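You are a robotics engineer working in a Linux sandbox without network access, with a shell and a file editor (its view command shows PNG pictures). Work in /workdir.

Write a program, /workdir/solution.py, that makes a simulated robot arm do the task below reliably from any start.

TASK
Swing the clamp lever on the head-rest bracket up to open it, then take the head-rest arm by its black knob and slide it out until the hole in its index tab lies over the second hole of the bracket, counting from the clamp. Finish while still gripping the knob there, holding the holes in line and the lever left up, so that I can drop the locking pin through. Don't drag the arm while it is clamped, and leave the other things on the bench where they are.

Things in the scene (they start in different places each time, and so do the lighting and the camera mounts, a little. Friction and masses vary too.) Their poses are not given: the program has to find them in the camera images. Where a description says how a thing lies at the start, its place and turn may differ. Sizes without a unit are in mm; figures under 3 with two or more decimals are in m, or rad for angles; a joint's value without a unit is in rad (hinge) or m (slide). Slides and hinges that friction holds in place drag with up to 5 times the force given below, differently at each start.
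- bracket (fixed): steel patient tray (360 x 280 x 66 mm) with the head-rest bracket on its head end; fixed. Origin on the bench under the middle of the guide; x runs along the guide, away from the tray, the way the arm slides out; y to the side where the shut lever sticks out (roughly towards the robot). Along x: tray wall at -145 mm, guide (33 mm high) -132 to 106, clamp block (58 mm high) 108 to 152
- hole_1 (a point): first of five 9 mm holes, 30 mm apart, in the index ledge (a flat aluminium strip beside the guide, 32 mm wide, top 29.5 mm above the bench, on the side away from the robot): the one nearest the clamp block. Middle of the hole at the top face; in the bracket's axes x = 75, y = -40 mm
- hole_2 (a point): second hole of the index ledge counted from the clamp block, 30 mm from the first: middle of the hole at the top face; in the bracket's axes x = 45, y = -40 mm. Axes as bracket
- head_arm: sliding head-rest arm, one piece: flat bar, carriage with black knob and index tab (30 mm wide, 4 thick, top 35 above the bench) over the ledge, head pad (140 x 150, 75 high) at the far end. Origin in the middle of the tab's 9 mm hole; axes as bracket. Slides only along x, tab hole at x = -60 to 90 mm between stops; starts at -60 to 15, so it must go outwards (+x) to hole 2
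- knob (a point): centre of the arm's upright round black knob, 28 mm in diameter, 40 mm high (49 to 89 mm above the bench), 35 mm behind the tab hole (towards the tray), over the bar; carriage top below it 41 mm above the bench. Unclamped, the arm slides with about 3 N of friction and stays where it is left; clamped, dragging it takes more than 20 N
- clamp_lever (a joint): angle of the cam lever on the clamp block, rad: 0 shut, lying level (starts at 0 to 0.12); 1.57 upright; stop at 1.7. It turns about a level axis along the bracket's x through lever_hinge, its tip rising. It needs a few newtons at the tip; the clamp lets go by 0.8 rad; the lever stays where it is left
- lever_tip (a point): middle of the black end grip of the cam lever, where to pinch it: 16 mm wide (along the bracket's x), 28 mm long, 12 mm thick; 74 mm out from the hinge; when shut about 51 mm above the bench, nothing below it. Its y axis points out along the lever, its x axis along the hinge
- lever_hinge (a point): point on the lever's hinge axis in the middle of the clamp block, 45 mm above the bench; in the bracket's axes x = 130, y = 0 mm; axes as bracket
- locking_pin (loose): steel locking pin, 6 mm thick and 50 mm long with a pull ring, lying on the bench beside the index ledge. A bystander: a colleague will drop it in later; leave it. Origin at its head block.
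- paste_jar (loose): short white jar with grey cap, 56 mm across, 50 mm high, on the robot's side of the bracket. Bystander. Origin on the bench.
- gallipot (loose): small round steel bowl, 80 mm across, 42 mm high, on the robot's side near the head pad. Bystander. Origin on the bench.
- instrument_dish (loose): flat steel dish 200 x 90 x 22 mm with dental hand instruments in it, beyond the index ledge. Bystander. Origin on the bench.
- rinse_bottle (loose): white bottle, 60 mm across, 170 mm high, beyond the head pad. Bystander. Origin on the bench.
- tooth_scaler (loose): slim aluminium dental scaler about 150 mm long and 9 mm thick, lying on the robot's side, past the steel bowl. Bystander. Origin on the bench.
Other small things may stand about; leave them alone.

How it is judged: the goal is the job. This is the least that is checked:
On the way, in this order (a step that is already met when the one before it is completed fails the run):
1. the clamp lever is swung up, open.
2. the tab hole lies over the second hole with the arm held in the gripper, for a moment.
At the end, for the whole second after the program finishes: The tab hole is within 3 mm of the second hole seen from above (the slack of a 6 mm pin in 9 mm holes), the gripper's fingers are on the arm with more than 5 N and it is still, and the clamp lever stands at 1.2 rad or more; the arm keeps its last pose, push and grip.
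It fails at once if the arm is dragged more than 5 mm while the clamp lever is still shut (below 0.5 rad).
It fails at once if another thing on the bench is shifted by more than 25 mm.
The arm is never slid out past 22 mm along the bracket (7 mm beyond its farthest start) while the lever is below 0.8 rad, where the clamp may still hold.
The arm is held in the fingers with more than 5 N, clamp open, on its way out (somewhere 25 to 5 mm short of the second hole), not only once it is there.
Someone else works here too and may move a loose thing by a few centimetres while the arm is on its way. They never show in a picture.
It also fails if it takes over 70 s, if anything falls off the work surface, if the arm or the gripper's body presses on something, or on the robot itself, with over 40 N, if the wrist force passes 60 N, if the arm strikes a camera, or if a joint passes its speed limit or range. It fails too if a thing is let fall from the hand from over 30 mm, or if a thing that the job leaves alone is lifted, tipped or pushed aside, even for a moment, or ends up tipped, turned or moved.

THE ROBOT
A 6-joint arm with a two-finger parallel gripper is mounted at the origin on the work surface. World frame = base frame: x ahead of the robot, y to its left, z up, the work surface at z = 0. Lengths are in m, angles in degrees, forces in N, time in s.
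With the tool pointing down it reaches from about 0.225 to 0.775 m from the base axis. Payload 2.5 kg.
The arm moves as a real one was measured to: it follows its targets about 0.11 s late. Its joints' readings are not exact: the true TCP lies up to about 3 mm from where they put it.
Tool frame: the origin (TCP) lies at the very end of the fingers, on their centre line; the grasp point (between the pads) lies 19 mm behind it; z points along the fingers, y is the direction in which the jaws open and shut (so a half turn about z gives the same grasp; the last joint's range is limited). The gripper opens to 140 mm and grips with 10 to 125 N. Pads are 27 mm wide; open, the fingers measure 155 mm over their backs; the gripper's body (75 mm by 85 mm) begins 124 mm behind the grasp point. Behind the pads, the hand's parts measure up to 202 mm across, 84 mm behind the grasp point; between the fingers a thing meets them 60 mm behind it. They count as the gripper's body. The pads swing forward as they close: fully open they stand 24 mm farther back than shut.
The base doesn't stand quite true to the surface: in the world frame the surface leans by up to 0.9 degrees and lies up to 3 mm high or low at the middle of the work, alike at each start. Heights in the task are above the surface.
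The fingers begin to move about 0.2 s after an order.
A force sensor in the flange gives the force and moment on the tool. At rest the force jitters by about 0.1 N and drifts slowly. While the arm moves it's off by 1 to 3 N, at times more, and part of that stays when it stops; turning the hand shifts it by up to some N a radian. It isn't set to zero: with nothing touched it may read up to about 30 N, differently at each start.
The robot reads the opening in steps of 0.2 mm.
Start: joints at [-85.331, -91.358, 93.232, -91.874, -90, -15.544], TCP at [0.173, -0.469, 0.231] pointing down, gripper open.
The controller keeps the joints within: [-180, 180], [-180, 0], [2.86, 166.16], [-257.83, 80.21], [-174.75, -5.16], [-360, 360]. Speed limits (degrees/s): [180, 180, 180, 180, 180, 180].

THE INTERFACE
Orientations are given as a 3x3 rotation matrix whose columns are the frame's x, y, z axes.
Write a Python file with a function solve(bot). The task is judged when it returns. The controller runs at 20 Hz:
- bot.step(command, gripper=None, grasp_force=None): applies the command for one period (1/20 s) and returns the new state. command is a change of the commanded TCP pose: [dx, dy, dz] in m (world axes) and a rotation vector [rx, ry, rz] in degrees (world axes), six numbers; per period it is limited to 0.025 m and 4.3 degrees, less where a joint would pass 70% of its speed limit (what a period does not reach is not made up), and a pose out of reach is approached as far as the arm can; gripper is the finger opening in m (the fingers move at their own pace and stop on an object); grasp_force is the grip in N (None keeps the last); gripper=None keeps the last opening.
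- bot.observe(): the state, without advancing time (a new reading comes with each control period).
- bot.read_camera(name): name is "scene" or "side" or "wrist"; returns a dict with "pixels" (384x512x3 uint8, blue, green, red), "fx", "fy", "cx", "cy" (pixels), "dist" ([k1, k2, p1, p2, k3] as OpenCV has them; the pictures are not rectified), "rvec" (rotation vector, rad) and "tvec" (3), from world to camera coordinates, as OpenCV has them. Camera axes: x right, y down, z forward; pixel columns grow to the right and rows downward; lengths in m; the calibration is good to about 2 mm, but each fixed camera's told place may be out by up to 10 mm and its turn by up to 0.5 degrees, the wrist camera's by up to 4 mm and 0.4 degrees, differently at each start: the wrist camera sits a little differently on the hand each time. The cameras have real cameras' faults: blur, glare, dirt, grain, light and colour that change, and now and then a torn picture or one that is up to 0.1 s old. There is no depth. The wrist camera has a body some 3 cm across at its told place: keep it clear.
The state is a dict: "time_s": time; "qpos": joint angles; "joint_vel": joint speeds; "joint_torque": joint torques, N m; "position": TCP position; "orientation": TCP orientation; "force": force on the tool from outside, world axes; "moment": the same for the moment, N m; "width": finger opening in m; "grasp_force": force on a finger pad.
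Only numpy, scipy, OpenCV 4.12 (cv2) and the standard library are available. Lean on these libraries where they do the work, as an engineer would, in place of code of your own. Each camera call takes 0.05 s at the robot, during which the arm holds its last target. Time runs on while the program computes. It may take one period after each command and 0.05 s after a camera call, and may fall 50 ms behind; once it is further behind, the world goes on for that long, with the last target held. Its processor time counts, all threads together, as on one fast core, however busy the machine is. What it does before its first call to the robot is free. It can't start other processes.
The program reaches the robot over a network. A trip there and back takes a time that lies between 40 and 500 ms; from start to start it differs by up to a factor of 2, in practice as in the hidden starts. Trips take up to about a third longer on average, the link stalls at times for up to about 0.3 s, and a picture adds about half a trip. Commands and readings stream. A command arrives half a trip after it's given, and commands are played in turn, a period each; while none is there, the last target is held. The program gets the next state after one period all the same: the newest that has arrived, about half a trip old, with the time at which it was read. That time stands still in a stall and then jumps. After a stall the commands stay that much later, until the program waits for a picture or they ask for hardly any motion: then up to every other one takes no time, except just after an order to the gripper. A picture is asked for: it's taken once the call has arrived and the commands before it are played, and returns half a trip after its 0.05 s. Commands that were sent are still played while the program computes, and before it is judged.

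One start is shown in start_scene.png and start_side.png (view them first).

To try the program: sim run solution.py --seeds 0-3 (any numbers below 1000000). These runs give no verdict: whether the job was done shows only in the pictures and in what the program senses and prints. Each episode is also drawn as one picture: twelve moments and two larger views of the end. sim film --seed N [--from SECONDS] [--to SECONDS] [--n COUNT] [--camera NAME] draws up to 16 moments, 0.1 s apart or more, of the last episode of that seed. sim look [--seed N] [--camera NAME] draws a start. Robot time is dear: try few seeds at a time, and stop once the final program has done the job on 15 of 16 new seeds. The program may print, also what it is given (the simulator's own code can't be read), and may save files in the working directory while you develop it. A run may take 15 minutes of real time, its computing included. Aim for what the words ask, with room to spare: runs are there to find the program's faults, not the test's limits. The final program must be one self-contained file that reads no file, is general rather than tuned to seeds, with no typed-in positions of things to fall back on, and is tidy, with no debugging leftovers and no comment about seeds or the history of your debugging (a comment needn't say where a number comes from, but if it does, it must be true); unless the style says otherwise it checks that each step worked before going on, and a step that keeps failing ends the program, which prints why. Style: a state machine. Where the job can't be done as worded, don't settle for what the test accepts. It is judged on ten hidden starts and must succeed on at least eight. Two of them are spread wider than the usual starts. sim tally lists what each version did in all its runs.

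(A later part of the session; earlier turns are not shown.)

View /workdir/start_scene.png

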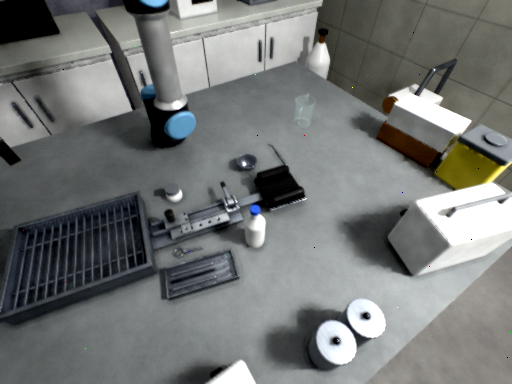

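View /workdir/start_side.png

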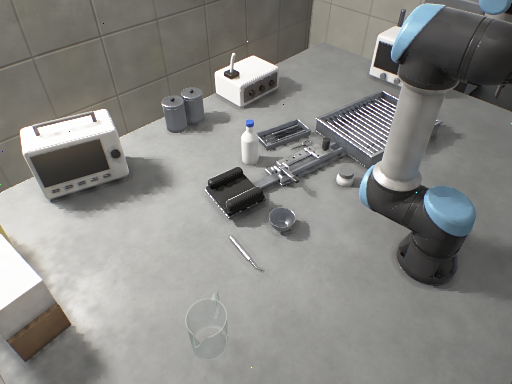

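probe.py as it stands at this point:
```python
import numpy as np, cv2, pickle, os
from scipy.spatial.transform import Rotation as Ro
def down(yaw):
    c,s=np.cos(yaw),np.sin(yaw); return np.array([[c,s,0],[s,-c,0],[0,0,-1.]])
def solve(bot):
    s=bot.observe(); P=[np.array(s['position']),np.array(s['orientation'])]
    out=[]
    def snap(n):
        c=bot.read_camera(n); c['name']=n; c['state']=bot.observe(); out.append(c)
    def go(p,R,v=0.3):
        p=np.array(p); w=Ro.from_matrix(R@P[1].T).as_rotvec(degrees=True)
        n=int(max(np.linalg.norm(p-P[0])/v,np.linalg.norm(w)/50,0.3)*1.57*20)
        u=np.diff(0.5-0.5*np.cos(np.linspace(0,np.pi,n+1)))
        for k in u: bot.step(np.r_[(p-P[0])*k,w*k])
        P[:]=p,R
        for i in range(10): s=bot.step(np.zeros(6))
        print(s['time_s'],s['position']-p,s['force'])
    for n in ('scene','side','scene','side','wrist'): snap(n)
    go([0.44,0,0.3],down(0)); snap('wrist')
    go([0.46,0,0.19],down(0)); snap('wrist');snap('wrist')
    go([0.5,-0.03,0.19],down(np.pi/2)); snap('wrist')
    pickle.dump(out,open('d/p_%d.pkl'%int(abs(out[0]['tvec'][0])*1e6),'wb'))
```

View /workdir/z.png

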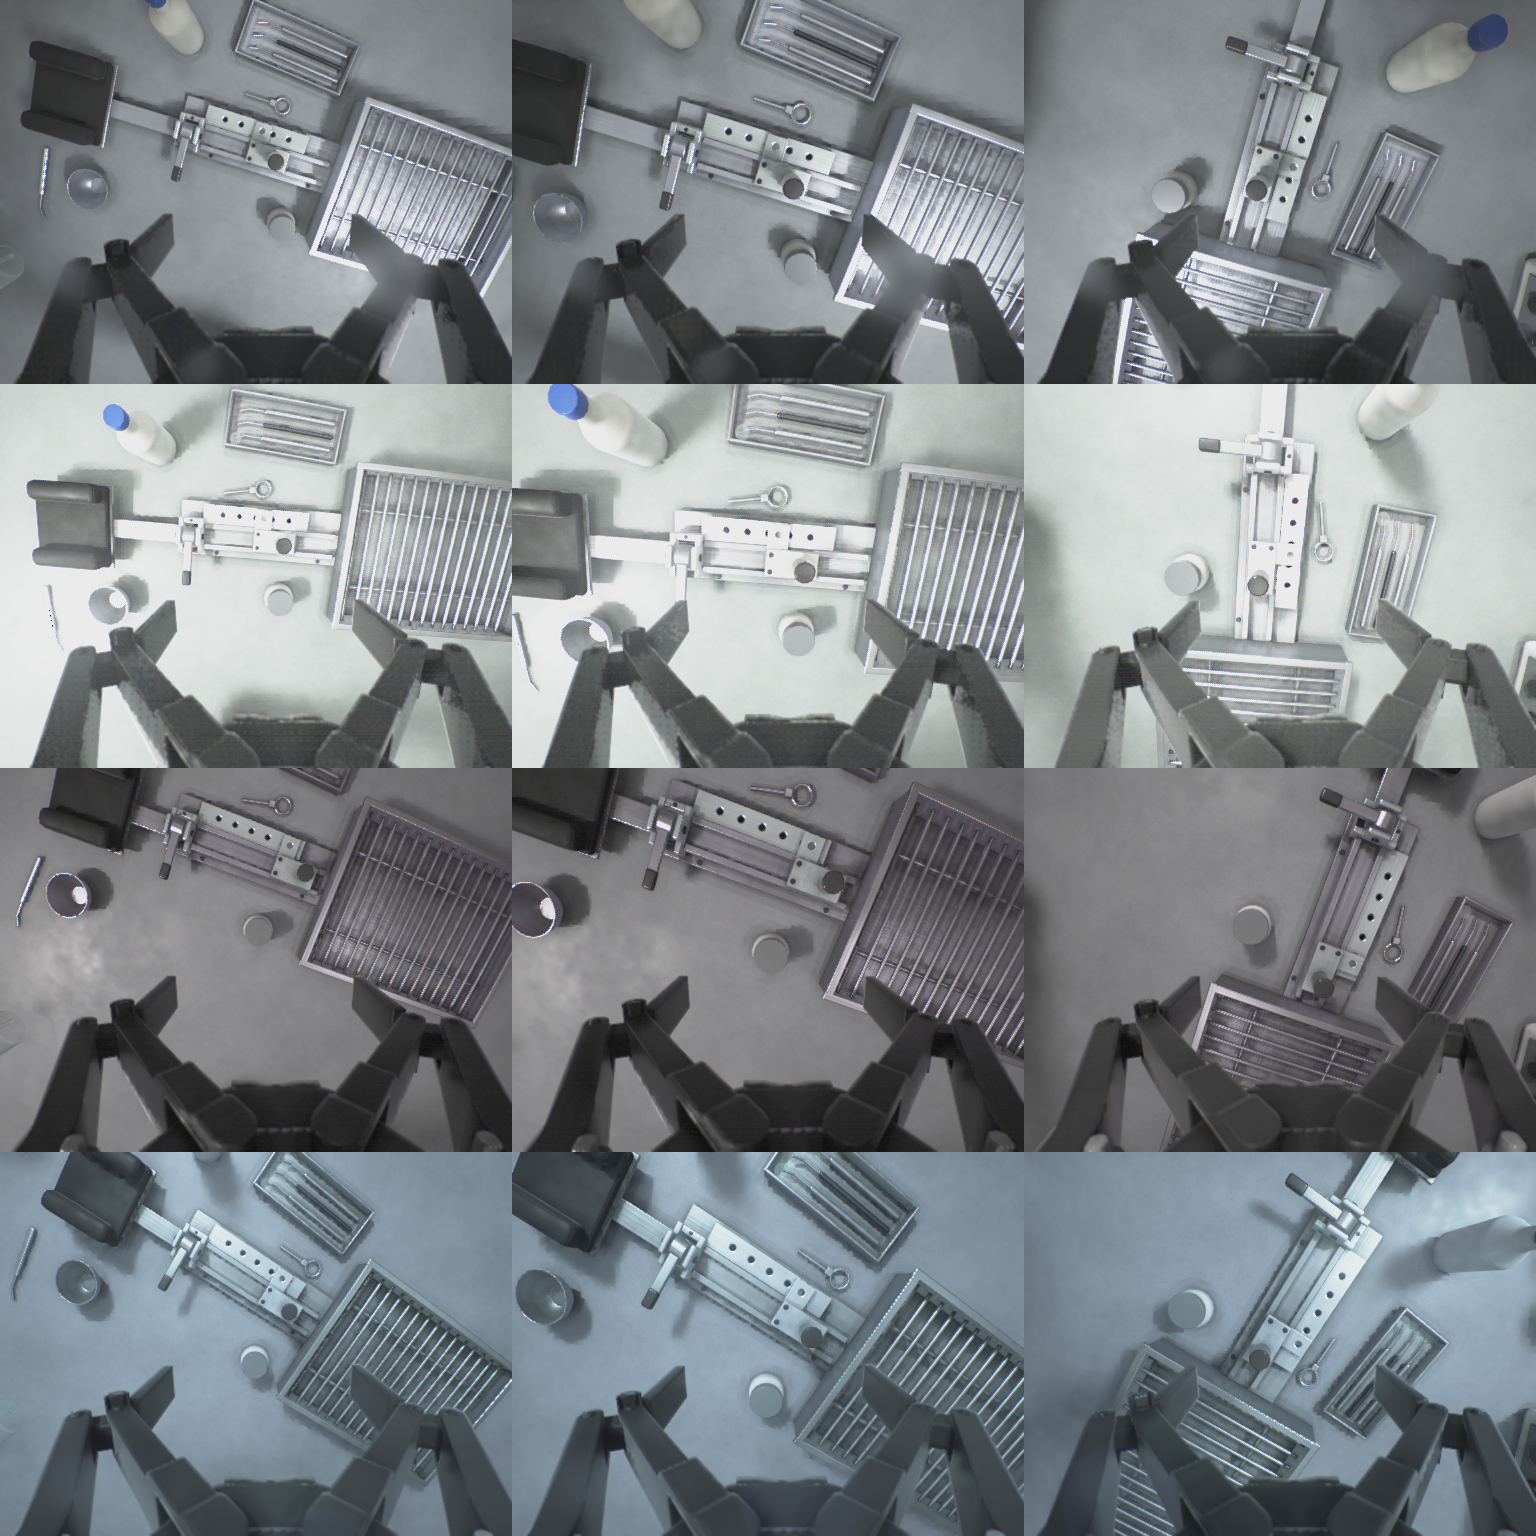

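```bash
cd /workdir; cat > t1.py <<'E'
import cv2,pickle,glob,numpy as np
def proj(c,P):
    R=cv2.Rodrigues(np.array(c['rvec']))[0]; q=P@R.T+c['tvec']; x=q[...,:2]/q[...,2:]
    r2=(x**2).sum(-1,keepdims=True); d=c['dist']; x=x*(1+d[0]*r2+d[1]*r2**2)
    return x*[c['fx'],c['fy']]+[c['cx'],c['cy']]
def back(c,uv,z):
    K=np.array([[c['fx'],0,c['cx']],[0,c['fy'],c['cy']],[0,0,1]])
    n=cv2.undistortPoints(np.array([[uv]],float),K,np.array(c['dist']))[0,0]
    R=cv2.Rodrigues(np.array(c['rvec']))[0]; o=-R.T@c['tvec']; d=R.T@np.r_[n,1]; return o+d*(z-o[2])/d[2]
H=[((728-512,131),(809-512,157),3),((726-512,529-384),(810-512,537-384),4),((720-512,811-768),(783-512,835-768),3),((732-512,1247-1152),(786-512,1282-1152),3)]
H[0]=(H[0][0],H[0][1],4)
rows=[];big=[]
for f,(a,b,n) in zip(sorted(glob.glob('d/p_*')),H):
    o=pickle.load(open(f,'rb')); c=o[6]
    A,B=back(c,a,.0295),back(c,b,.0295); ex=(A-B)/np.linalg.norm(A-B); ey=np.cross([0,0,1],ex)
    O=A-.075*ex+.04*ey; O[2]=0; print(f,O,np.degrees(np.arctan2(ex[1],ex[0])),np.linalg.norm(A-B)/n)
    def rect(c,z,x0,x1,y0,y1,r):
        X,Y=np.meshgrid(np.arange(x0,x1,r),np.arange(y1,y0,-r))
        uv=proj(c,O+X[...,None]*ex+Y[...,None]*ey+[0,0,z]).astype('f4')
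        return cv2.remap(c['pixels'],uv,None,cv2.INTER_CUBIC)
    rows.append(cv2.hconcat([rect(o[i],.035,-.15,.2,-.08,.1,.0005) for i in (6,8)]))
    big.append(cv2.hconcat([rect(o[i],.066,-.6,.45,-.25,.25,.002) for i in (0,1,5)]))
cv2.imwrite('z.png',cv2.vconcat(rows));cv2.imwrite('z2.png',cv2.vconcat(big))
E
python3 t1.py
```

View /workdir/z.png

View /workdir/z2.png

```text
d/p_348322.pkl [0.47308769 0.00218739 0.        ] 72.6109720481175 0.030262405158112436
d/p_377585.pkl [ 0.46761086 -0.00568908  0.        ] 84.65852925424021 0.03018998404740245
d/p_378492.pkl [0.5843358  0.01201737 0.        ] 70.35745647660072 0.02976027508229252
d/p_402737.pkl [0.50797755 0.01232534 0.        ] 58.09935117983817 0.029399904715997984
```

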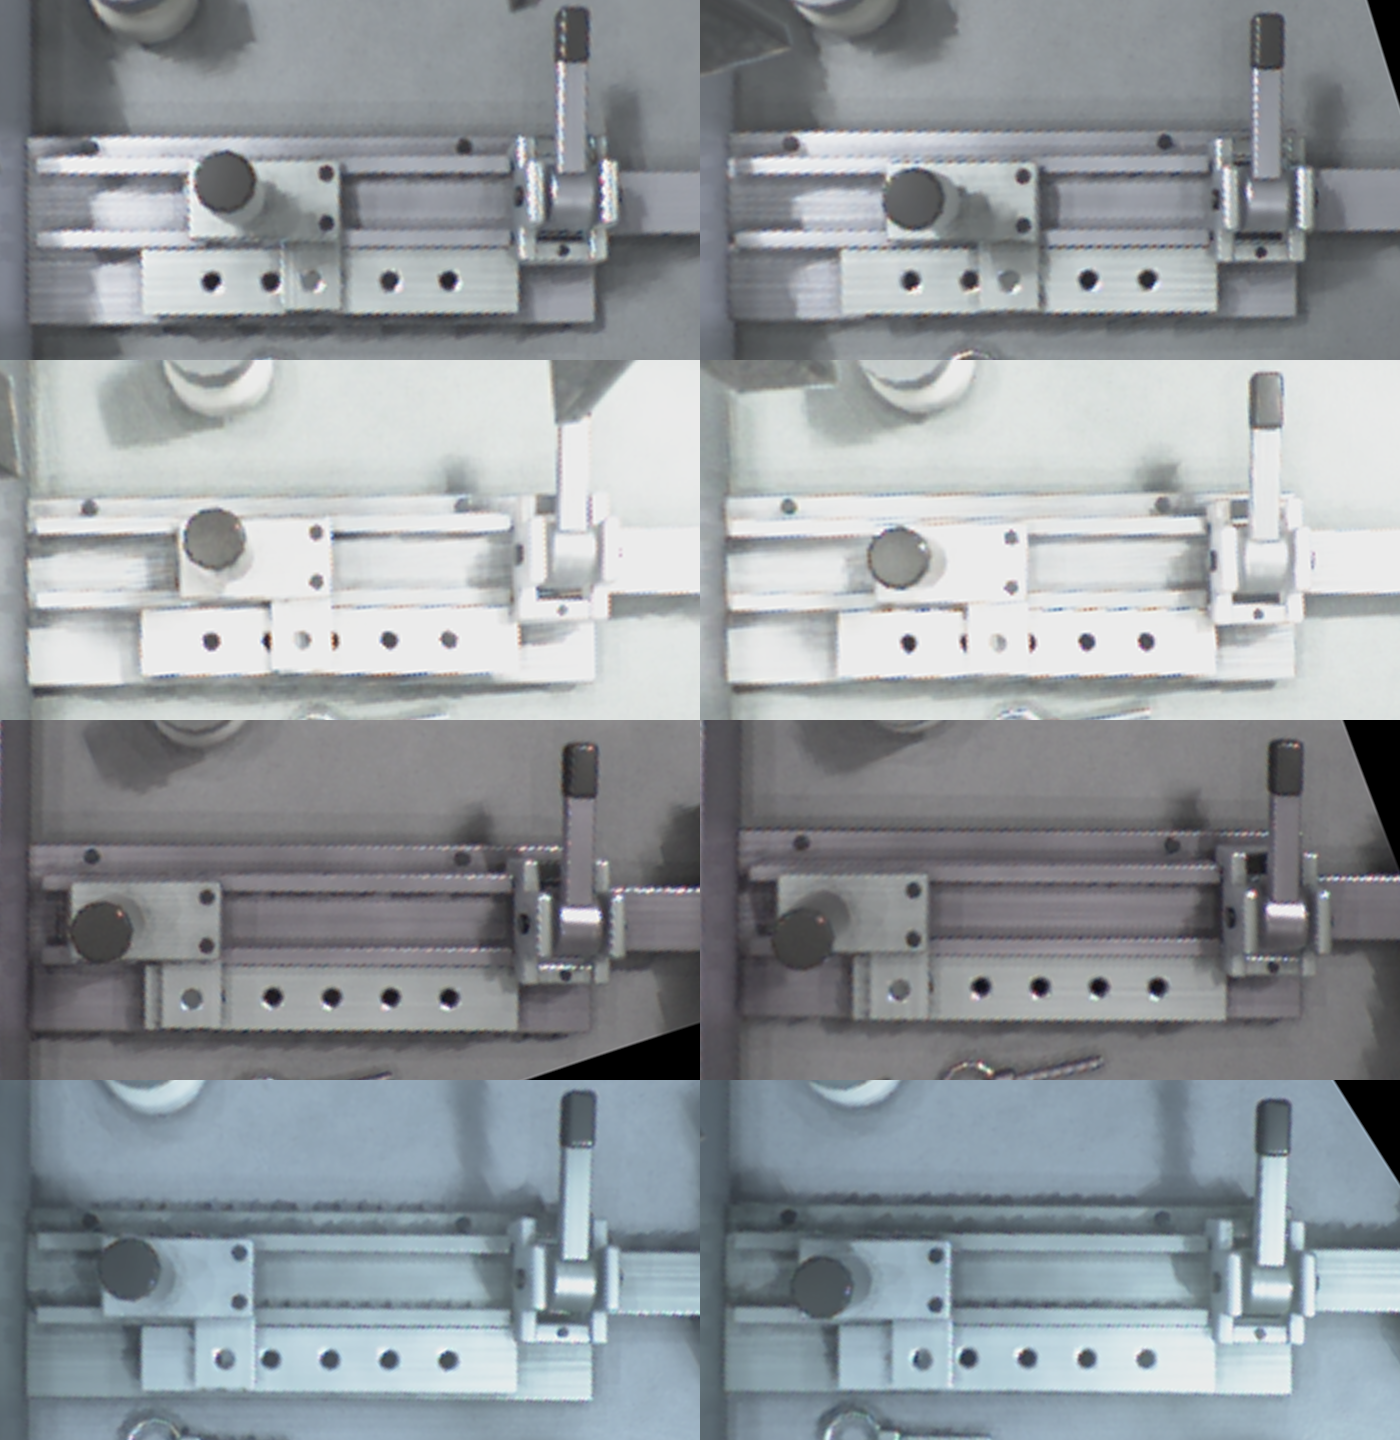

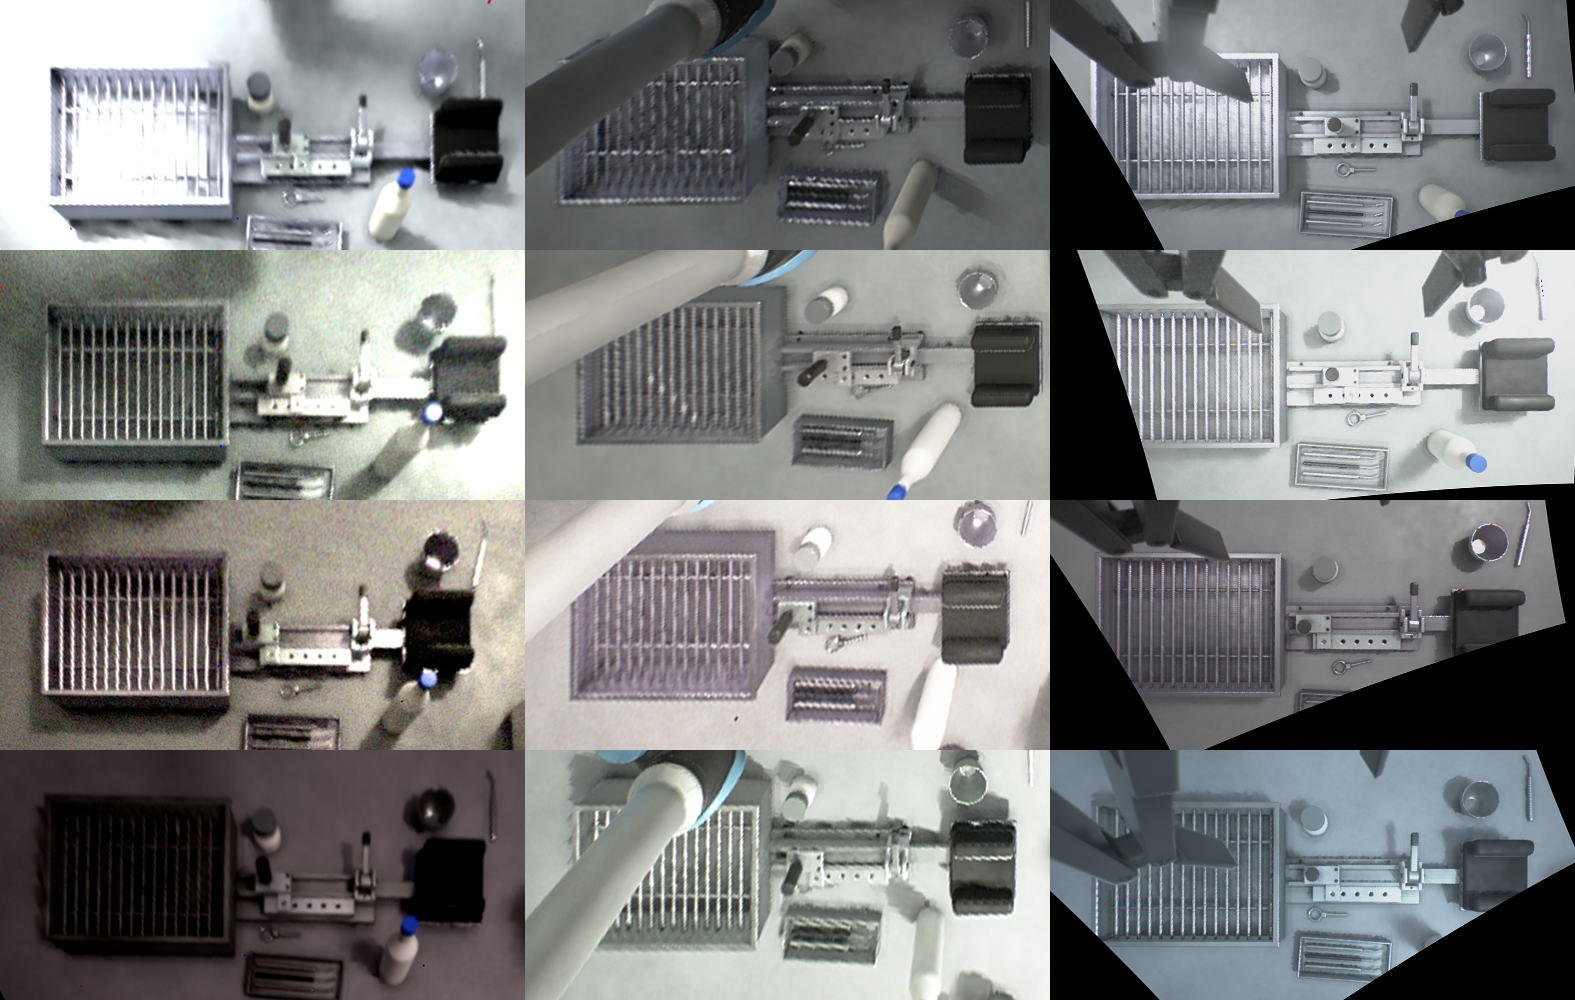

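```bash
cd /workdir; cat > solution.py <<'E'
"""Open the head-rest clamp, then slide the arm out to the second index hole and hold it there.

The fixed cameras give the bracket's rough place. Wrist pictures from several sides then fix its
pose, the arm's slide, the lever's angle and the wrist camera's mounting error in one fit. The
lever is pinched and led round its hinge; the arm is led by its knob and lined up by eye.
Units are m, rad and N. Points of the model are in the bracket's axes.
"""
import itertools

import cv2
import numpy as np
from scipy.ndimage import map_coordinates, maximum_filter
from scipy.optimize import least_squares
from scipy.spatial.transform import Rotation

MM = 1e-3
PERIOD = 0.05

# The bracket
HOLES = np.array([[75 - 30 * i, -40, 29.5] for i in range(5)]) * MM
HOLE_RADIUS = 4.5 * MM
GOAL = HOLES[1, 0]
HINGE = np.array([130, 0, 45]) * MM
TIP = np.array([0, 74, 6]) * MM                 # from the hinge, lever shut
TIP_SIZE = np.array([16, 28, 12]) * MM
# The arm, at slide 0
START_SLIDES = np.arange(-66, 22) * MM
TAB_HOLE = np.array([0, -40, 35]) * MM
TAB_HALF_WIDTH = 15 * MM
SCREWS = np.array([[7, -12, 41.5], [7, 12, 41.5]]) * MM
SCREW_RADIUS = 3.5 * MM
KNOB_TOP = np.array([-35, 0, 89]) * MM
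KNOB_RADIUS = 14 * MM
PAD_AHEAD = 325 * MM                            # middle of the head pad

# The hand
PAD_SETBACK = 19 * MM                           # grasp point behind the TCP
HAND_ROW = 208                                  # the hand shows only below this wrist picture row
REACH = (0.225, 0.775)

# The job
LEVER_UP = 1.55
LEVER_UP_ENOUGH = 1.33
LEVER_OPENING, LEVER_GRIP = 0.048, 30
KNOB_OPENING, KNOB_GRIP = 0.056, 45
KNOB_GRASP_HEIGHT = 74 * MM
CLEAR_HEIGHT = 0.165                            # TCP height that clears the upright lever
ALIGNED = 0.6 * MM
TRIES = 3
DEADLINE = 64.0


class StepFailed(Exception):
    """A step did not work; the message says why."""


def turn(axis, angle):
    return Rotation.from_euler(axis, angle).as_matrix()


def circle(radius, count):
    a = np.linspace(0, 2 * np.pi, count, endpoint=False)
    return radius * np.stack([np.cos(a), np.sin(a), 0 * a], -1)


def along(slide):
    return np.multiply.outer(slide, [1.0, 0, 0])


def lever_point(angle, offset=(0, 0, 0)):
    """A point given from the middle of the lever's end grip, with the lever at this angle."""
    return HINGE + (TIP + offset) @ turn('x', angle).T


def tip_corners(angle):
    return lever_point(angle, np.array(list(itertools.product((-0.5, 0.5), repeat=3))) * TIP_SIZE)


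class Frame:
    """A rigid placement: calling it takes points from its own axes to its parent's."""

    def __init__(self, R=np.eye(3), t=np.zeros(3)):
        self.R, self.t = R, np.asarray(t, float)

    def __call__(self, points):
        return np.asarray(points) @ self.R.T + self.t

    def __mul__(self, other):
        return Frame(self.R @ other.R, self(other.t))

    def inverse(self):
        return Frame(self.R.T, -self.R.T @ self.t)

    @staticmethod
    def of(six):
        return Frame(cv2.Rodrigues(np.asarray(six[3:], float))[0], six[:3])


# ---------------------------------------------------------------- pictures

class Picture:
    """One camera picture, as log brightness, with the camera's told calibration."""

    def __init__(self, shot):
        grey = cv2.cvtColor(shot['pixels'], cv2.COLOR_BGR2GRAY).astype(np.float32)
        self.log = np.log(cv2.GaussianBlur(grey, (0, 0), 0.6) + 12)
        self.from_world = Frame.of(np.r_[shot['tvec'], shot['rvec']])
        self.focal = np.array([shot['fx'], shot['fy']])
        self.centre = np.array([shot['cx'], shot['cy']])
        self.dist = np.asarray(shot['dist'])

    def pixels(self, points):
        """Pixel positions of points in camera axes; far outside for points out of view."""
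        k1, k2, p1, p2, k3 = self.dist
        depth = np.maximum(points[..., 2], 1e-3)
        x, y = points[..., 0] / depth, points[..., 1] / depth
        r2 = np.minimum(x * x + y * y, 1.2 * np.sum((self.centre / self.focal) ** 2))
        gain = 1 + r2 * (k1 + r2 * (k2 + r2 * k3))
        bent = np.stack([x * gain + 2 * p1 * x * y + p2 * (r2 + 2 * x * x),
                         y * gain + 2 * p2 * x * y + p1 * (r2 + 2 * y * y)], -1)
        return bent * self.focal + self.centre


class View:
    """A picture looked at through a guess of where the bracket is."""

    def __init__(self, picture, frame, mount=Frame()):
        self.picture = picture
        self.to_camera = mount * picture.from_world * frame

    def project(self, points):
        return self.picture.pixels(self.to_camera(points))

    def sample(self, points):
        uv = self.project(points)
        return map_coordinates(self.picture.log, [uv[..., 1], uv[..., 0]], order=1, mode='nearest')

    def darkness(self, centres, radius):
        """How much darker level discs are than most of their surroundings, capped."""
        centres = np.asarray(centres)[..., None, :]
        inside = self.sample(centres + circle(0.45 * radius, 6)).mean(-1)
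        outside = np.sort(self.sample(centres + circle(radius + 3 * MM, 12)), -1)[..., 3]
        return np.clip(outside - inside, -0.2, 0.5)

    def match(self, outline, search, margin=2.5):
        """Look for a dark convex shape near its expected place.

        Returns the shift in pixels and the correlation, which is 0 if there is nothing to see.
        """
        zoom = 3
        uv = self.project(outline)
        low = np.floor(uv.min(0) - margin - 1)
        size = ((np.ceil(uv.max(0) + margin + 1) - low) * zoom).astype(int)
        if low.min() < 0 or np.any(low + size / zoom > self.picture.log.shape[::-1]):
            return np.zeros(2), 0.0
        fine = np.zeros(size[::-1] * 4, np.uint8)
        hull = cv2.convexHull(np.round(((uv - low) * zoom * 4 + 1.5) * 16).astype(np.int32))
        cv2.fillConvexPoly(fine, hull, 255, shift=4)
        shape = cv2.resize(fine, tuple(size), interpolation=cv2.INTER_AREA)
        gap = cv2.distanceTransform((shape < 128).astype(np.uint8), cv2.DIST_L2, 3)
        mask = (gap <= margin * zoom).astype(np.float32)
        template = -cv2.GaussianBlur(shape.astype(np.float32) / 255, (0, 0), 0.8 * zoom)
        n = int(search * zoom)
        warp = np.array([[1 / zoom, 0, low[0] - n / zoom], [0, 1 / zoom, low[1] - n / zoom]])
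        patch = cv2.warpAffine(self.picture.log, warp, tuple(size + 2 * n),
                               flags=cv2.INTER_CUBIC | cv2.WARP_INVERSE_MAP,
                               borderMode=cv2.BORDER_REPLICATE)
        patch -= patch.mean()
        score = cv2.matchTemplate(patch, template, cv2.TM_CCOEFF_NORMED, mask=mask)
        score = np.nan_to_num(score, nan=0, posinf=0, neginf=0)
        j, i = np.unravel_index(score.argmax(), score.shape)
        if not (0 < i < 2 * n and 0 < j < 2 * n):
            return np.zeros(2), 0.0
        peak = np.array([i + vertex(*score[j, i - 1:i + 2]), j + vertex(*score[j - 1:j + 2, i])])
        return (peak - n) / zoom, float(score[j, i])


def vertex(before, top, after):
    """Offset of the top of the parabola through three neighbouring values."""
    return 0.5 * (before - after) / min(before - 2 * top + after, -1e-9)


def level_grid(xs, ys, z):
    x, y = np.meshgrid(xs, ys)
    return np.stack([x, y, np.full_like(x, z)], -1)


def strongest_peaks(score, spacing, count):
    rows, cols = np.nonzero((score == maximum_filter(score, spacing)) & (score > 0))
    order = np.argsort(-score[rows, cols])[:count]
    return rows[order], cols[order]


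def rough_places(pictures):
    """Likely bracket frames from the fixed cameras, best first.

    The head pad is a dark patch in both pictures. From it the guide's lines run lengthwise to
    the tray, whose bars run across.
    """
    cell = 5 * MM
    xs = ys = np.arange(-1.0, 1.0, cell)
    grid = level_grid(xs, ys, 0.05)
    dark, grain = [], 0
    for picture in pictures:
        view = View(picture, Frame())
        uv = view.project(grid).astype(np.float32)
        top = cv2.remap(picture.log, uv, None, cv2.INTER_LINEAR, borderMode=cv2.BORDER_REPLICATE)
        seen = np.all((uv > 0) & (uv < picture.log.shape[::-1]), -1)
        dark.append(seen * (cv2.blur(top, (51, 51)) - cv2.blur(top, (21, 21))))
        g = cv2.Sobel(top, cv2.CV_32F, 1, 0) + 1j * cv2.Sobel(top, cv2.CV_32F, 0, 1)
        grain = grain + seen * g ** 2 / (np.abs(g) ** 2 + 0.3 ** 2)
    dark = np.minimum(*dark)
    guide = level_grid(np.arange(-0.1, 0.2, 0.01), np.arange(-0.05, 0.04, cell), 0).reshape(-1, 3)
    tray = level_grid(np.arange(-0.46, -0.18, 0.007), np.arange(-0.11, 0.12, 0.02), 0).reshape(-1, 3)
    pad = along(PAD_AHEAD + START_SLIDES.mean())

    def lengthwise(frame, points):
        i = np.clip(np.round((frame(points)[:, :2] - xs[0]) / cell).astype(int), 0, len(xs) - 1)
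        return -(grain[i[:, 1], i[:, 0]].mean() * complex(*frame.R[:2, 0]) ** -2).real

    found = []
    turns = [turn('z', yaw) for yaw in np.radians(np.arange(0, 360, 3))]
    for row, col in zip(*strongest_peaks(dark, 21, 8)):
        frames = [Frame(R, [xs[col], ys[row], 0] - R @ pad) for R in turns]
        found += sorted(((np.sqrt(min(dark[row, col], 0.5))
                          * min(lengthwise(f, guide), -lengthwise(f, tray)), f)
                         for f in frames if REACH[0] < np.linalg.norm(f.t) < REACH[1]),
                        key=lambda item: -item[0])[:1]
    found.sort(key=lambda item: -item[0])
    return [frame for score, frame in found if score > 0.02]


def slide_scores(view, slides):
    """How well the carriage's screws and knob show at each of these slides."""
    shift = along(slides)
    return (view.darkness(shift[:, None] + SCREWS, SCREW_RADIUS).sum(-1)
            + view.darkness(shift + KNOB_TOP, KNOB_RADIUS))


def find_bracket(picture, rough):
    """Bracket frame and slide from one wrist picture, given the rough frame.

    Every pair of dark spots a hole pitch apart is tried as holes 1 and 2; the lever's grip, the
    other holes and the carriage decide between the pairs.
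    """
    grid = level_grid(np.arange(-0.13, 0.22, MM), np.arange(-0.13, 0.06, MM), HOLES[0, 2])
    top = View(picture, rough).sample(grid)
    spots = grid[strongest_peaks(cv2.GaussianBlur(top, (0, 0), 5) - cv2.GaussianBlur(top, (0, 0), 2.5), 9, 70)]
    best = (0.0, None, None)
    for first, second in itertools.permutations(spots, 2):
        dx, dy, _ = first - second
        if dx < 25 * MM or abs(np.hypot(dx, dy) - 30 * MM) > 3 * MM:
            continue
        for yaw in np.arctan2(dy, dx) + np.radians([-3, 0, 3]):
            R = turn('z', yaw)
            frame = rough * Frame(R, (first + second) / 2 - R @ HOLES[:2].mean(0))
            view = View(picture, frame)
            holes = view.darkness(HOLES, HOLE_RADIUS)
            if holes[:2].min() < 0.08:
                continue
            arm = slide_scores(view, START_SLIDES)
            tip = view.darkness(lever_point(0.06), 13 * MM)
            score = holes.sum() + 2 * tip + arm.max() - 2 * max(view.darkness(HOLES[0] + along(0.03), HOLE_RADIUS), 0)
            if score > best[0]:
                best = (score, frame, START_SLIDES[arm.argmax()])
    if best[0] < 1.3:
        raise StepFailed('the index ledge is not in the wrist picture')
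    return best[1:]


class Model:
    """Bracket pose, wrist camera mounting error, slide and lever angle, fitted to wrist pictures."""

    SPREAD = np.r_[0.02, 0.02, 0.006, 0.01, 0.01, 0.1,      # bracket: shift, turn
                   [0.0025] * 3, [0.004] * 3,               # camera: shift, turn
                   0.02, 0.05]                              # slide, lever
    PIXEL_NOISE = 0.3

    def __init__(self, frame, slide):
        self.base = frame
        self.prior = np.r_[np.zeros(12), slide, 0.06]
        self.sightings = []
        self.set(self.prior)

    def set(self, values):
        self.values = values
        self.frame = self.base * Frame.of(values[:6])
        self.mount = Frame.of(values[6:12])
        self.slide, self.lever = values[12:]

    def view(self, picture):
        return View(picture, self.frame, self.mount)

    def marks(self):
        """Middles of the five holes, the two screws and the lever's grip."""
        return np.vstack([HOLES, SCREWS + along(self.slide), lever_point(self.lever)])

    def sight(self, picture, search):
        """The marks that show clearly in a picture: their numbers and pixel positions."""
        view, marks = self.view(picture), self.marks()
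        outlines = ([m + circle(HOLE_RADIUS, 24) for m in marks[:5]]
                    + [m + circle(SCREW_RADIUS, 24) for m in marks[5:7]] + [tip_corners(self.lever)])
        numbers, places = [], []
        for i, outline in enumerate(outlines):
            if i < 5 and abs(marks[i, 0] - self.slide) < TAB_HALF_WIDTH + HOLE_RADIUS + 3 * MM:
                continue
            shift, score = view.match(outline, search)
            if score > 0.7:
                numbers.append(i)
                places.append(view.project(marks[i]) + shift)
        return picture, np.array(numbers, int), np.reshape(places, (-1, 2))

    def errors(self):
        marks = self.marks()
        return np.vstack([self.view(p).project(marks[i]) - uv for p, i, uv in self.sightings])

    def fit(self):
        def residuals(values):
            self.set(values)
            return np.r_[self.errors().ravel() / self.PIXEL_NOISE, (values - self.prior) / self.SPREAD]
        self.set(least_squares(residuals, self.values, x_scale=self.SPREAD, loss='soft_l1',
                               f_scale=1.5, max_nfev=15, ftol=1e-4).x)

    def add(self, pictures):
        """Take in pictures from one place; returns how many marks the best of them showed."""
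        earlier = self.sightings
        for search in (7, 3):
            new = [self.sight(picture, search) for picture in pictures]
            self.sightings = earlier + new
            self.fit()
        return max(len(numbers) for _, numbers, _ in new)
E
cat > t2.py <<'E'
import pickle,glob,time
from solution import *
np.set_printoptions(precision=2,suppress=True,linewidth=160)
for f in sorted(glob.glob('d/p_*')):
    o=pickle.load(open(f,'rb')); P=[Picture(c) for c in o]
    t=time.time(); r=rough_places(P[:2]); print(f,time.time()-t,[(x.t.round(3).tolist(),round(np.degrees(np.arctan2(x.R[1,0],x.R[0,0])))) for x in r])
    t=time.time(); fr,s=find_bracket(P[6],r[0]); print(fr.t*1e3,s,time.time()-t)
    m=Model(fr,s)
    for g in ([6,7],[5],[8]):
        t=time.time(); n=m.add([P[i] for i in g]); print(n,m.frame.t*1e3,m.values[3:]*1e3,round(time.time()-t,2))
    print([i for _,i,_ in m.sightings]); print(m.errors().T)
    c=o[6]; T=Frame(c['state']['orientation'],c['state']['position']).inverse()*P[6].from_world.inverse(); print(T.t*1e3,T.R[:,2])
E
python3 t2.py
```

```text
d/p_348322.pkl 0.10031461715698242 [([0.387, -0.158, 0.0], 165), ([0.277, 0.021, 0.0], -177), ([0.447, 0.063, 0.0], 69), ([0.59, -0.412, 0.0], 90), ([0.239, -0.148, 0.0], -87), ([0.492, 0.216, 0.0], -96), ([0.455, 0.262, 0.0], -153)]
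Traceback (most recent call last):
  File "/workdir/t2.py", line 7, in <module>
    t=time.time(); fr,s=find_bracket(P[6],r[0]); print(fr.t*1e3,s,time.time()-t)
                        ~~~~~~~~~~~~^^^^^^^^^^^
  File "/workdir/solution.py", line 267, in find_bracket
    raise StepFailed('the index ledge is not in the wrist picture')
solution.StepFailed: the index ledge is not in the wrist picture
```

```bash
cd /workdir; cat > t3.py <<'E'
import pickle,glob,time
from solution import *
rows=[]
for f in sorted(glob.glob('d/p_*')):
    o=pickle.load(open(f,'rb')); P=[Picture(c) for c in o]
    xs=np.arange(-.2,1,.005); ys=np.arange(-.6,.6,.005); grid=level_grid(xs,ys,.05); r=[];D=[]
    for p in P[:2]:
        top=View(p,Frame()).sample(grid); d=cv2.blur(top,(51,51))-cv2.blur(top,(21,21)); r+=[np.exp(top),d*200+100];D+=[d]
    r+=[np.minimum(*D)*200+100]
    rows.append(np.hstack(r))
cv2.imwrite('z.png',np.vstack(rows).clip(0,255).astype('u1'))
E
python3 t3.py
```

View /workdir/z.png

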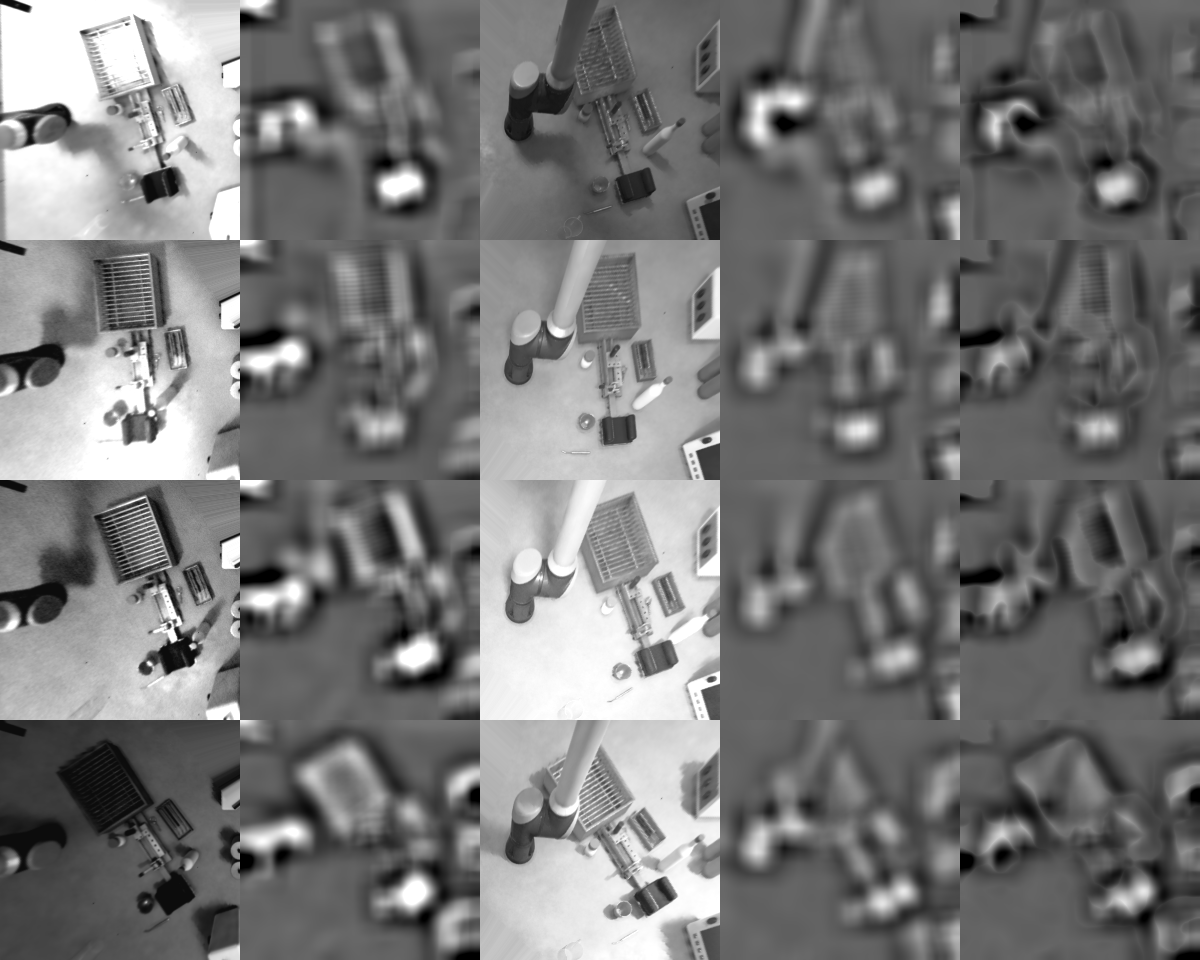

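```bash
cd /workdir; python3 - <<'E'
s=open('solution.py').read()
s=s.replace("    dark = np.minimum(*dark)\n","    dark = np.minimum(*dark) * (np.hypot(grid[..., 0], grid[..., 1]) > REACH[0])\n")
s=s.replace("""        found += sorted(((np.sqrt(min(dark[row, col], 0.5))
                          * min(lengthwise(f, guide), -lengthwise(f, tray)), f)
                         for f in frames if REACH[0] < np.linalg.norm(f.t) < REACH[1]),
                        key=lambda item: -item[0])[:1]
""","""        scored = [(min(dark[row, col], 0.5) * (lengthwise(f, guide) - lengthwise(f, tray)), f)
                  for f in frames if workable(f)]
        found += sorted(scored, key=lambda item: -item[0])[:1]
""")
s=s.replace("""    found = []
""","""    def workable(frame):
        distance = np.linalg.norm(frame.t)
        return REACH[0] < distance < REACH[1] and frame.R[:, 1] @ frame.t < -0.3 * distance

    found = []
""")
open('solution.py','w').write(s)
E
cat > probe.py <<'E'
import pickle
def solve(bot):
    out=[bot.read_camera(n) for n in ('scene','side')]
    pickle.dump(out,open('d/f_%d.pkl'%int(abs(out[0]['tvec'][0])*1e6),'wb'))
E
sim run probe.py --seeds 20-35 | tail -1; python3 t2.py
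cat > t3.py <<'E'
import pickle,glob,time,solution
from solution import *
exec(open('solution.py').read().replace("return [frame for score, frame in found if score > 0.02]","return found"))
rows=[]
for f in sorted(glob.glob('d/[fp]_*')):
    o=pickle.load(open(f,'rb')); P=[Picture(c) for c in o[:2]]
    r=rough_places(P); fr=r[0][1]; print(f,fr.t.round(3),round(np.degrees(np.arctan2(fr.R[1,0],fr.R[0,0]))),[round(s,3) for s,_ in r])
    im=np.exp(View(P[1],fr).sample(level_grid(np.arange(-.3,.45,.002),np.arange(.15,-.15,-.002),.03))).clip(0,255).astype('u1')
    im=cv2.cvtColor(im,8); cv2.drawMarker(im,(150+65,75),(0,0,255)); rows.append(im)
cv2.imwrite('z.png',np.vstack([np.hstack(rows[i:i+4]) for i in range(0,len(rows)//4*4,4)]))
E
python3 t3.py
```

View /workdir/z.png

```text
16 run
d/p_348322.pkl 0.0668647289276123 [([0.432, 0.069, 0.0], 66), ([0.527, -0.406, 0.0], 78), ([0.523, -0.381, 0.0], 102)]
[473.39   1.21   0.  ] 0.008 0.06704473495483398
6 [473.06   0.98   0.9 ] [  2.8  -11.92  -9.1    0.     0.04  -0.15  -0.02  -1.56  -0.34   7.11  89.48] 0.09
6 [473.32   2.87   0.7 ] [  4.46 -16.95  -8.65  -0.03   0.03  -0.12  -0.81   2.88   1.57   7.03  90.89] 0.04
6 [473.29   1.4    0.79] [  7.59 -17.74  -8.61  -1.38   0.16  -0.1   -0.65   2.37   1.84   6.94  85.59] 0.06
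[array([0, 1, 4, 5, 6, 7]), array([0, 1, 4, 5, 6, 7]), array([0, 1, 4, 5, 6, 7]), array([0, 1, 4, 5, 6, 7])]
[[-0.08  0.07  0.13 -0.03  0.22 -0.07 -0.08  0.08  0.13 -0.04  0.22 -0.05 -0.14 -0.05  0.04 -0.31 -0.08 -0.06  0.06 -0.    0.23 -0.18 -0.06 -0.01]
 [ 0.11  0.14 -0.22  0.33 -0.04 -0.29  0.11  0.14 -0.22  0.33 -0.04 -0.22 -0.04 -0.03 -0.27  0.24  0.01 -0.03  0.09  0.09  0.05 -0.41 -0.01  0.07]]
[  76.86   -6.11 -224.5 ] [-0.23  0.    0.97]
d/p_377585.pkl 0.05529451370239258 [([0.493, 0.036, 0.0], 81), ([0.454, 0.043, 0.0], 87), ([0.598, -0.364, 0.0], 81)]
[466.87  -5.78   0.  ] 0.001 0.0501255989074707
5 [467.46  -6.19   1.14] [ 0.04 -0.16  4.16  0.01  0.04 -0.19 -0.03 -0.01 -0.01  1.68 60.  ] 0.07
6 [468.15  -7.62   1.28] [ 1.45 -1.46  4.11  0.03  0.03 -0.22 -1.98 -3.77 -1.39  1.76 85.49] 0.04
6 [468.93  -6.35   1.42] [ 3.47 -2.08  4.19  1.06  0.82 -0.06 -2.02 -3.21 -1.53  1.74 91.98] 0.05
[array([0, 1, 4, 5, 6]), array([0, 1, 4, 5, 6]), array([0, 1, 4, 5, 6, 7]), array([0, 1, 4, 5, 6, 7])]
[[-0.06 -0.05 -0.04  0.    0.01 -0.06 -0.05 -0.04 -0.    0.    0.07  0.1   0.12  0.07  0.01 -0.01  0.    0.07  0.03 -0.19 -0.02  0.07]
 [ 0.07 -0.02 -0.04 -0.01  0.04  0.08 -0.02 -0.06 -0.    0.05 -0.08 -0.01 -0.07  0.06  0.04 -0.08  0.02  0.    0.03 -0.05 -0.05  0.05]]
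[  76.85   -6.12 -224.49] [-0.23  0.    0.97]
d/p_378492.pkl 0.04527854919433594 [([0.597, -0.001, 0.0], 66), ([0.627, -0.361, 0.0], 66), ([0.278, -0.329, 0.0], -30), ([0.205, -0.402, 0.0], 90)]
[584.04  13.68   0.  ] -0.054 0.0768272876739502
7 [585.17  13.57  -2.8 ] [  4.48  -0.53   8.37   0.    -0.12   0.45  -0.66  -0.29  -0.08 -55.42  65.52] 0.08
7 [585.13  14.15  -2.87] [  5.42  -1.3    8.51  -0.01  -0.12   0.46  -0.56   0.97   0.49 -55.47  65.76] 0.05
7 [581.09  14.85  -2.37] [  8.95   0.91   8.38   0.66  -3.72  -0.21  -0.06   1.15   0.4  -55.48  61.23] 0.06
[array([0, 1, 2, 3, 5, 6, 7]), array([0, 1, 2, 3, 5, 6, 7]), array([0, 1, 2, 3, 5, 6, 7]), array([0, 1, 2, 3, 5, 6, 7])]
[[-0.02  0.03  0.   -0.01 -0.04  0.08 -0.02 -0.01  0.03  0.   -0.01 -0.03  0.08 -0.02  0.04 -0.06  0.02  0.06 -0.11  0.03 -0.09  0.02  0.03  0.07  0.15 -0.22
  -0.06  0.01]
 [ 0.08  0.03  0.   -0.14  0.07  0.03 -0.01  0.08  0.04 -0.01 -0.14  0.08  0.04 -0.02 -0.02 -0.03 -0.02 -0.15  0.03 -0.07  0.1   0.07  0.04 -0.01  0.04 -0.16
  -0.06  0.08]]
[  76.85   -6.11 -224.51] [-0.23  0.    0.97]
d/p_402737.pkl 0.05501866340637207 [([0.537, 0.01, 0.0], 54), ([0.483, 0.04, 0.0], 63), ([0.462, -0.345, 0.0], 54), ([0.663, -0.096, 0.0], 30), ([0.618, -0.348, 0.0], 21), ([0.635, 0.226, 0.0], 57), ([0.113, -0.334, 0.0], -3)]
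[507.91  12.36   0.  ] -0.038 0.07627296447753906
6 [507.5   12.39   2.44] [ -3.1   -1.33   0.3   -0.     0.1   -0.4    0.49   0.07   0.02 -36.62  77.78] 0.09
6 [509.08  12.59   2.47] [ -5.32  -2.56   0.72  -0.     0.07  -0.41  -3.57   0.61   0.24 -36.64  76.89] 0.04
6 [507.83  11.49   2.37] [ -5.78  -2.57   1.04  -1.03  -1.05  -0.65  -3.27   0.38   0.39 -36.68  78.38] 0.06
[array([0, 1, 2, 5, 6, 7]), array([0, 1, 2, 5, 6, 7]), array([0, 1, 2, 5, 6, 7]), array([0, 1, 2, 5, 6, 7])]
[[-0.3  -0.03  0.13  0.14  0.01  0.04 -0.3  -0.03  0.14  0.14  0.01  0.04 -0.19 -0.01  0.06  0.09 -0.12  0.05  0.04 -0.04 -0.08  0.04  0.    0.05]
 [ 0.01  0.11  0.22 -0.08 -0.   -0.08  0.    0.09  0.2  -0.06  0.   -0.02 -0.05 -0.01  0.05 -0.21 -0.03 -0.2  -0.12  0.03  0.12 -0.   -0.06  0.03]]
[  76.86   -6.09 -224.52] [-0.23  0.    0.97]
d/f_354649.pkl [ 0.562 -0.022  0.   ] 75 [np.float32(0.594), np.float32(0.545), np.float32(0.167), np.float32(0.142), np.float32(0.116), np.float32(0.099), np.float32(0.041), np.float32(0.019)]
d/f_365254.pkl [ 0.547 -0.103  0.   ] 72 [np.float32(0.531), np.float32(0.113), np.float32(0.064), np.float32(0.063), np.float32(0.043), np.float32(0.039), np.float32(0.025), np.float32(0.015)]
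d/f_372346.pkl [0.664 0.058 0.   ] 87 [np.float32(0.422), np.float32(0.081), np.float32(0.055), np.float32(0.049), np.float32(0.047), np.float32(0.026), np.float32(0.008)]
d/f_376455.pkl [0.583 0.056 0.   ] 81 [np.float32(0.477), np.float32(0.381), np.float32(0.097), np.float32(0.08), np.float32(0.078), np.float32(0.02), np.float32(-0.014)]
d/f_379123.pkl [ 0.557 -0.147  0.   ] 75 [np.float32(0.301), np.float32(0.033), np.float32(0.024), np.float32(0.023), np.float32(0.006), np.float32(0.005), np.float32(0.005)]
d/f_383754.pkl [ 0.487 -0.005  0.   ] 54 [np.float32(0.321), np.float32(0.112), np.float32(0.049), np.float32(0.038), np.float32(0.003), np.float32(0.003), np.float32(-0.002)]
d/f_387709.pkl [ 0.582 -0.042  0.   ] 75 [np.float32(0.355), np.float32(0.336), np.float32(0.064), np.float32(0.044), np.float32(0.035), np.float32(0.027), np.float32(0.004), np.float32(-0.003)]
d/f_393393.pkl [0.53  0.073 0.   ] 90 [np.float32(0.726), np.float32(0.656), np.float32(0.056), np.float32(0.054), np.float32(0.01), np.float32(-0.019), np.float32(-0.047)]
d/f_394914.pkl [ 0.507 -0.036  0.   ] 78 [np.float32(0.529), np.float32(0.123), np.float32(0.061), np.float32(0.04), np.float32(0.037), np.float32(0.01), np.float32(-0.001)]
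d/f_396060.pkl [0.561 0.138 0.   ] 93 [np.float32(0.647), np.float32(0.178), np.float32(0.123), np.float32(0.051), np.float32(-0.001), np.float32(-0.004)]
d/f_399241.pkl [ 0.592 -0.141  0.   ] 78 [np.float32(0.443), np.float32(0.052), np.float32(0.04), np.float32(0.035), np.float32(0.016), np.float32(-0.001), np.float32(-0.004), np.float32(-0.011)]
d/f_401825.pkl [ 0.647 -0.088  0.   ] 72 [np.float32(0.71), np.float32(0.668), np.float32(0.157), np.float32(0.108), np.float32(0.098), np.float32(0.068), np.float32(0.002), np.float32(-0.004)]
d/f_403386.pkl [ 0.632 -0.081  0.   ] 78 [np.float32(0.453), np.float32(0.07), np.float32(0.054), np.float32(0.04), np.float32(0.023), np.float32(0.02), np.float32(0.016), np.float32(0.016)]
d/f_410026.pkl [0.604 0.133 0.   ] 87 [np.float32(0.583), np.float32(0.508), np.float32(0.126), np.float32(0.064), np.float32(0.058), np.float32(0.021), np.float32(0.013)]
d/f_418542.pkl [0.633 0.016 0.   ] 81 [np.float32(0.727), np.float32(0.628), np.float32(0.178), np.float32(0.173), np.float32(0.124), np.float32(0.06), np.float32(0.056), np.float32(-0.003)]
d/f_439806.pkl [0.588 0.059 0.   ] 84 [np.float32(0.377), np.float32(0.077), np.float32(0.052), np.float32(0.047), np.float32(0.044), np.float32(0.041), np.float32(0.038)]
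d/p_348322.pkl [0.432 0.069 0.   ] 66 [np.float32(0.252), np.float32(0.104), np.float32(0.042), np.float32(0.018), np.float32(0.004), np.float32(0.003), np.float32(-0.002), np.float32(-0.021)]
d/p_377585.pkl [0.493 0.036 0.   ] 81 [np.float32(0.726), np.float32(0.701), np.float32(0.136), np.float32(0.009), np.float32(0.009), np.float32(-0.005), np.float32(-0.022)]
d/p_378492.pkl [ 0.597 -0.001  0.   ] 66 [np.float32(0.678), np.float32(0.208), np.float32(0.092), np.float32(0.069), np.float32(0.005), np.float32(-0.013), np.float32(-0.038)]
d/p_402737.pkl [0.537 0.01  0.   ] 54 [np.float32(0.681), np.float32(0.631), np.float32(0.214), np.float32(0.179), np.float32(0.058), np.float32(0.047), np.float32(0.04), np.float32(-0.008)]
```

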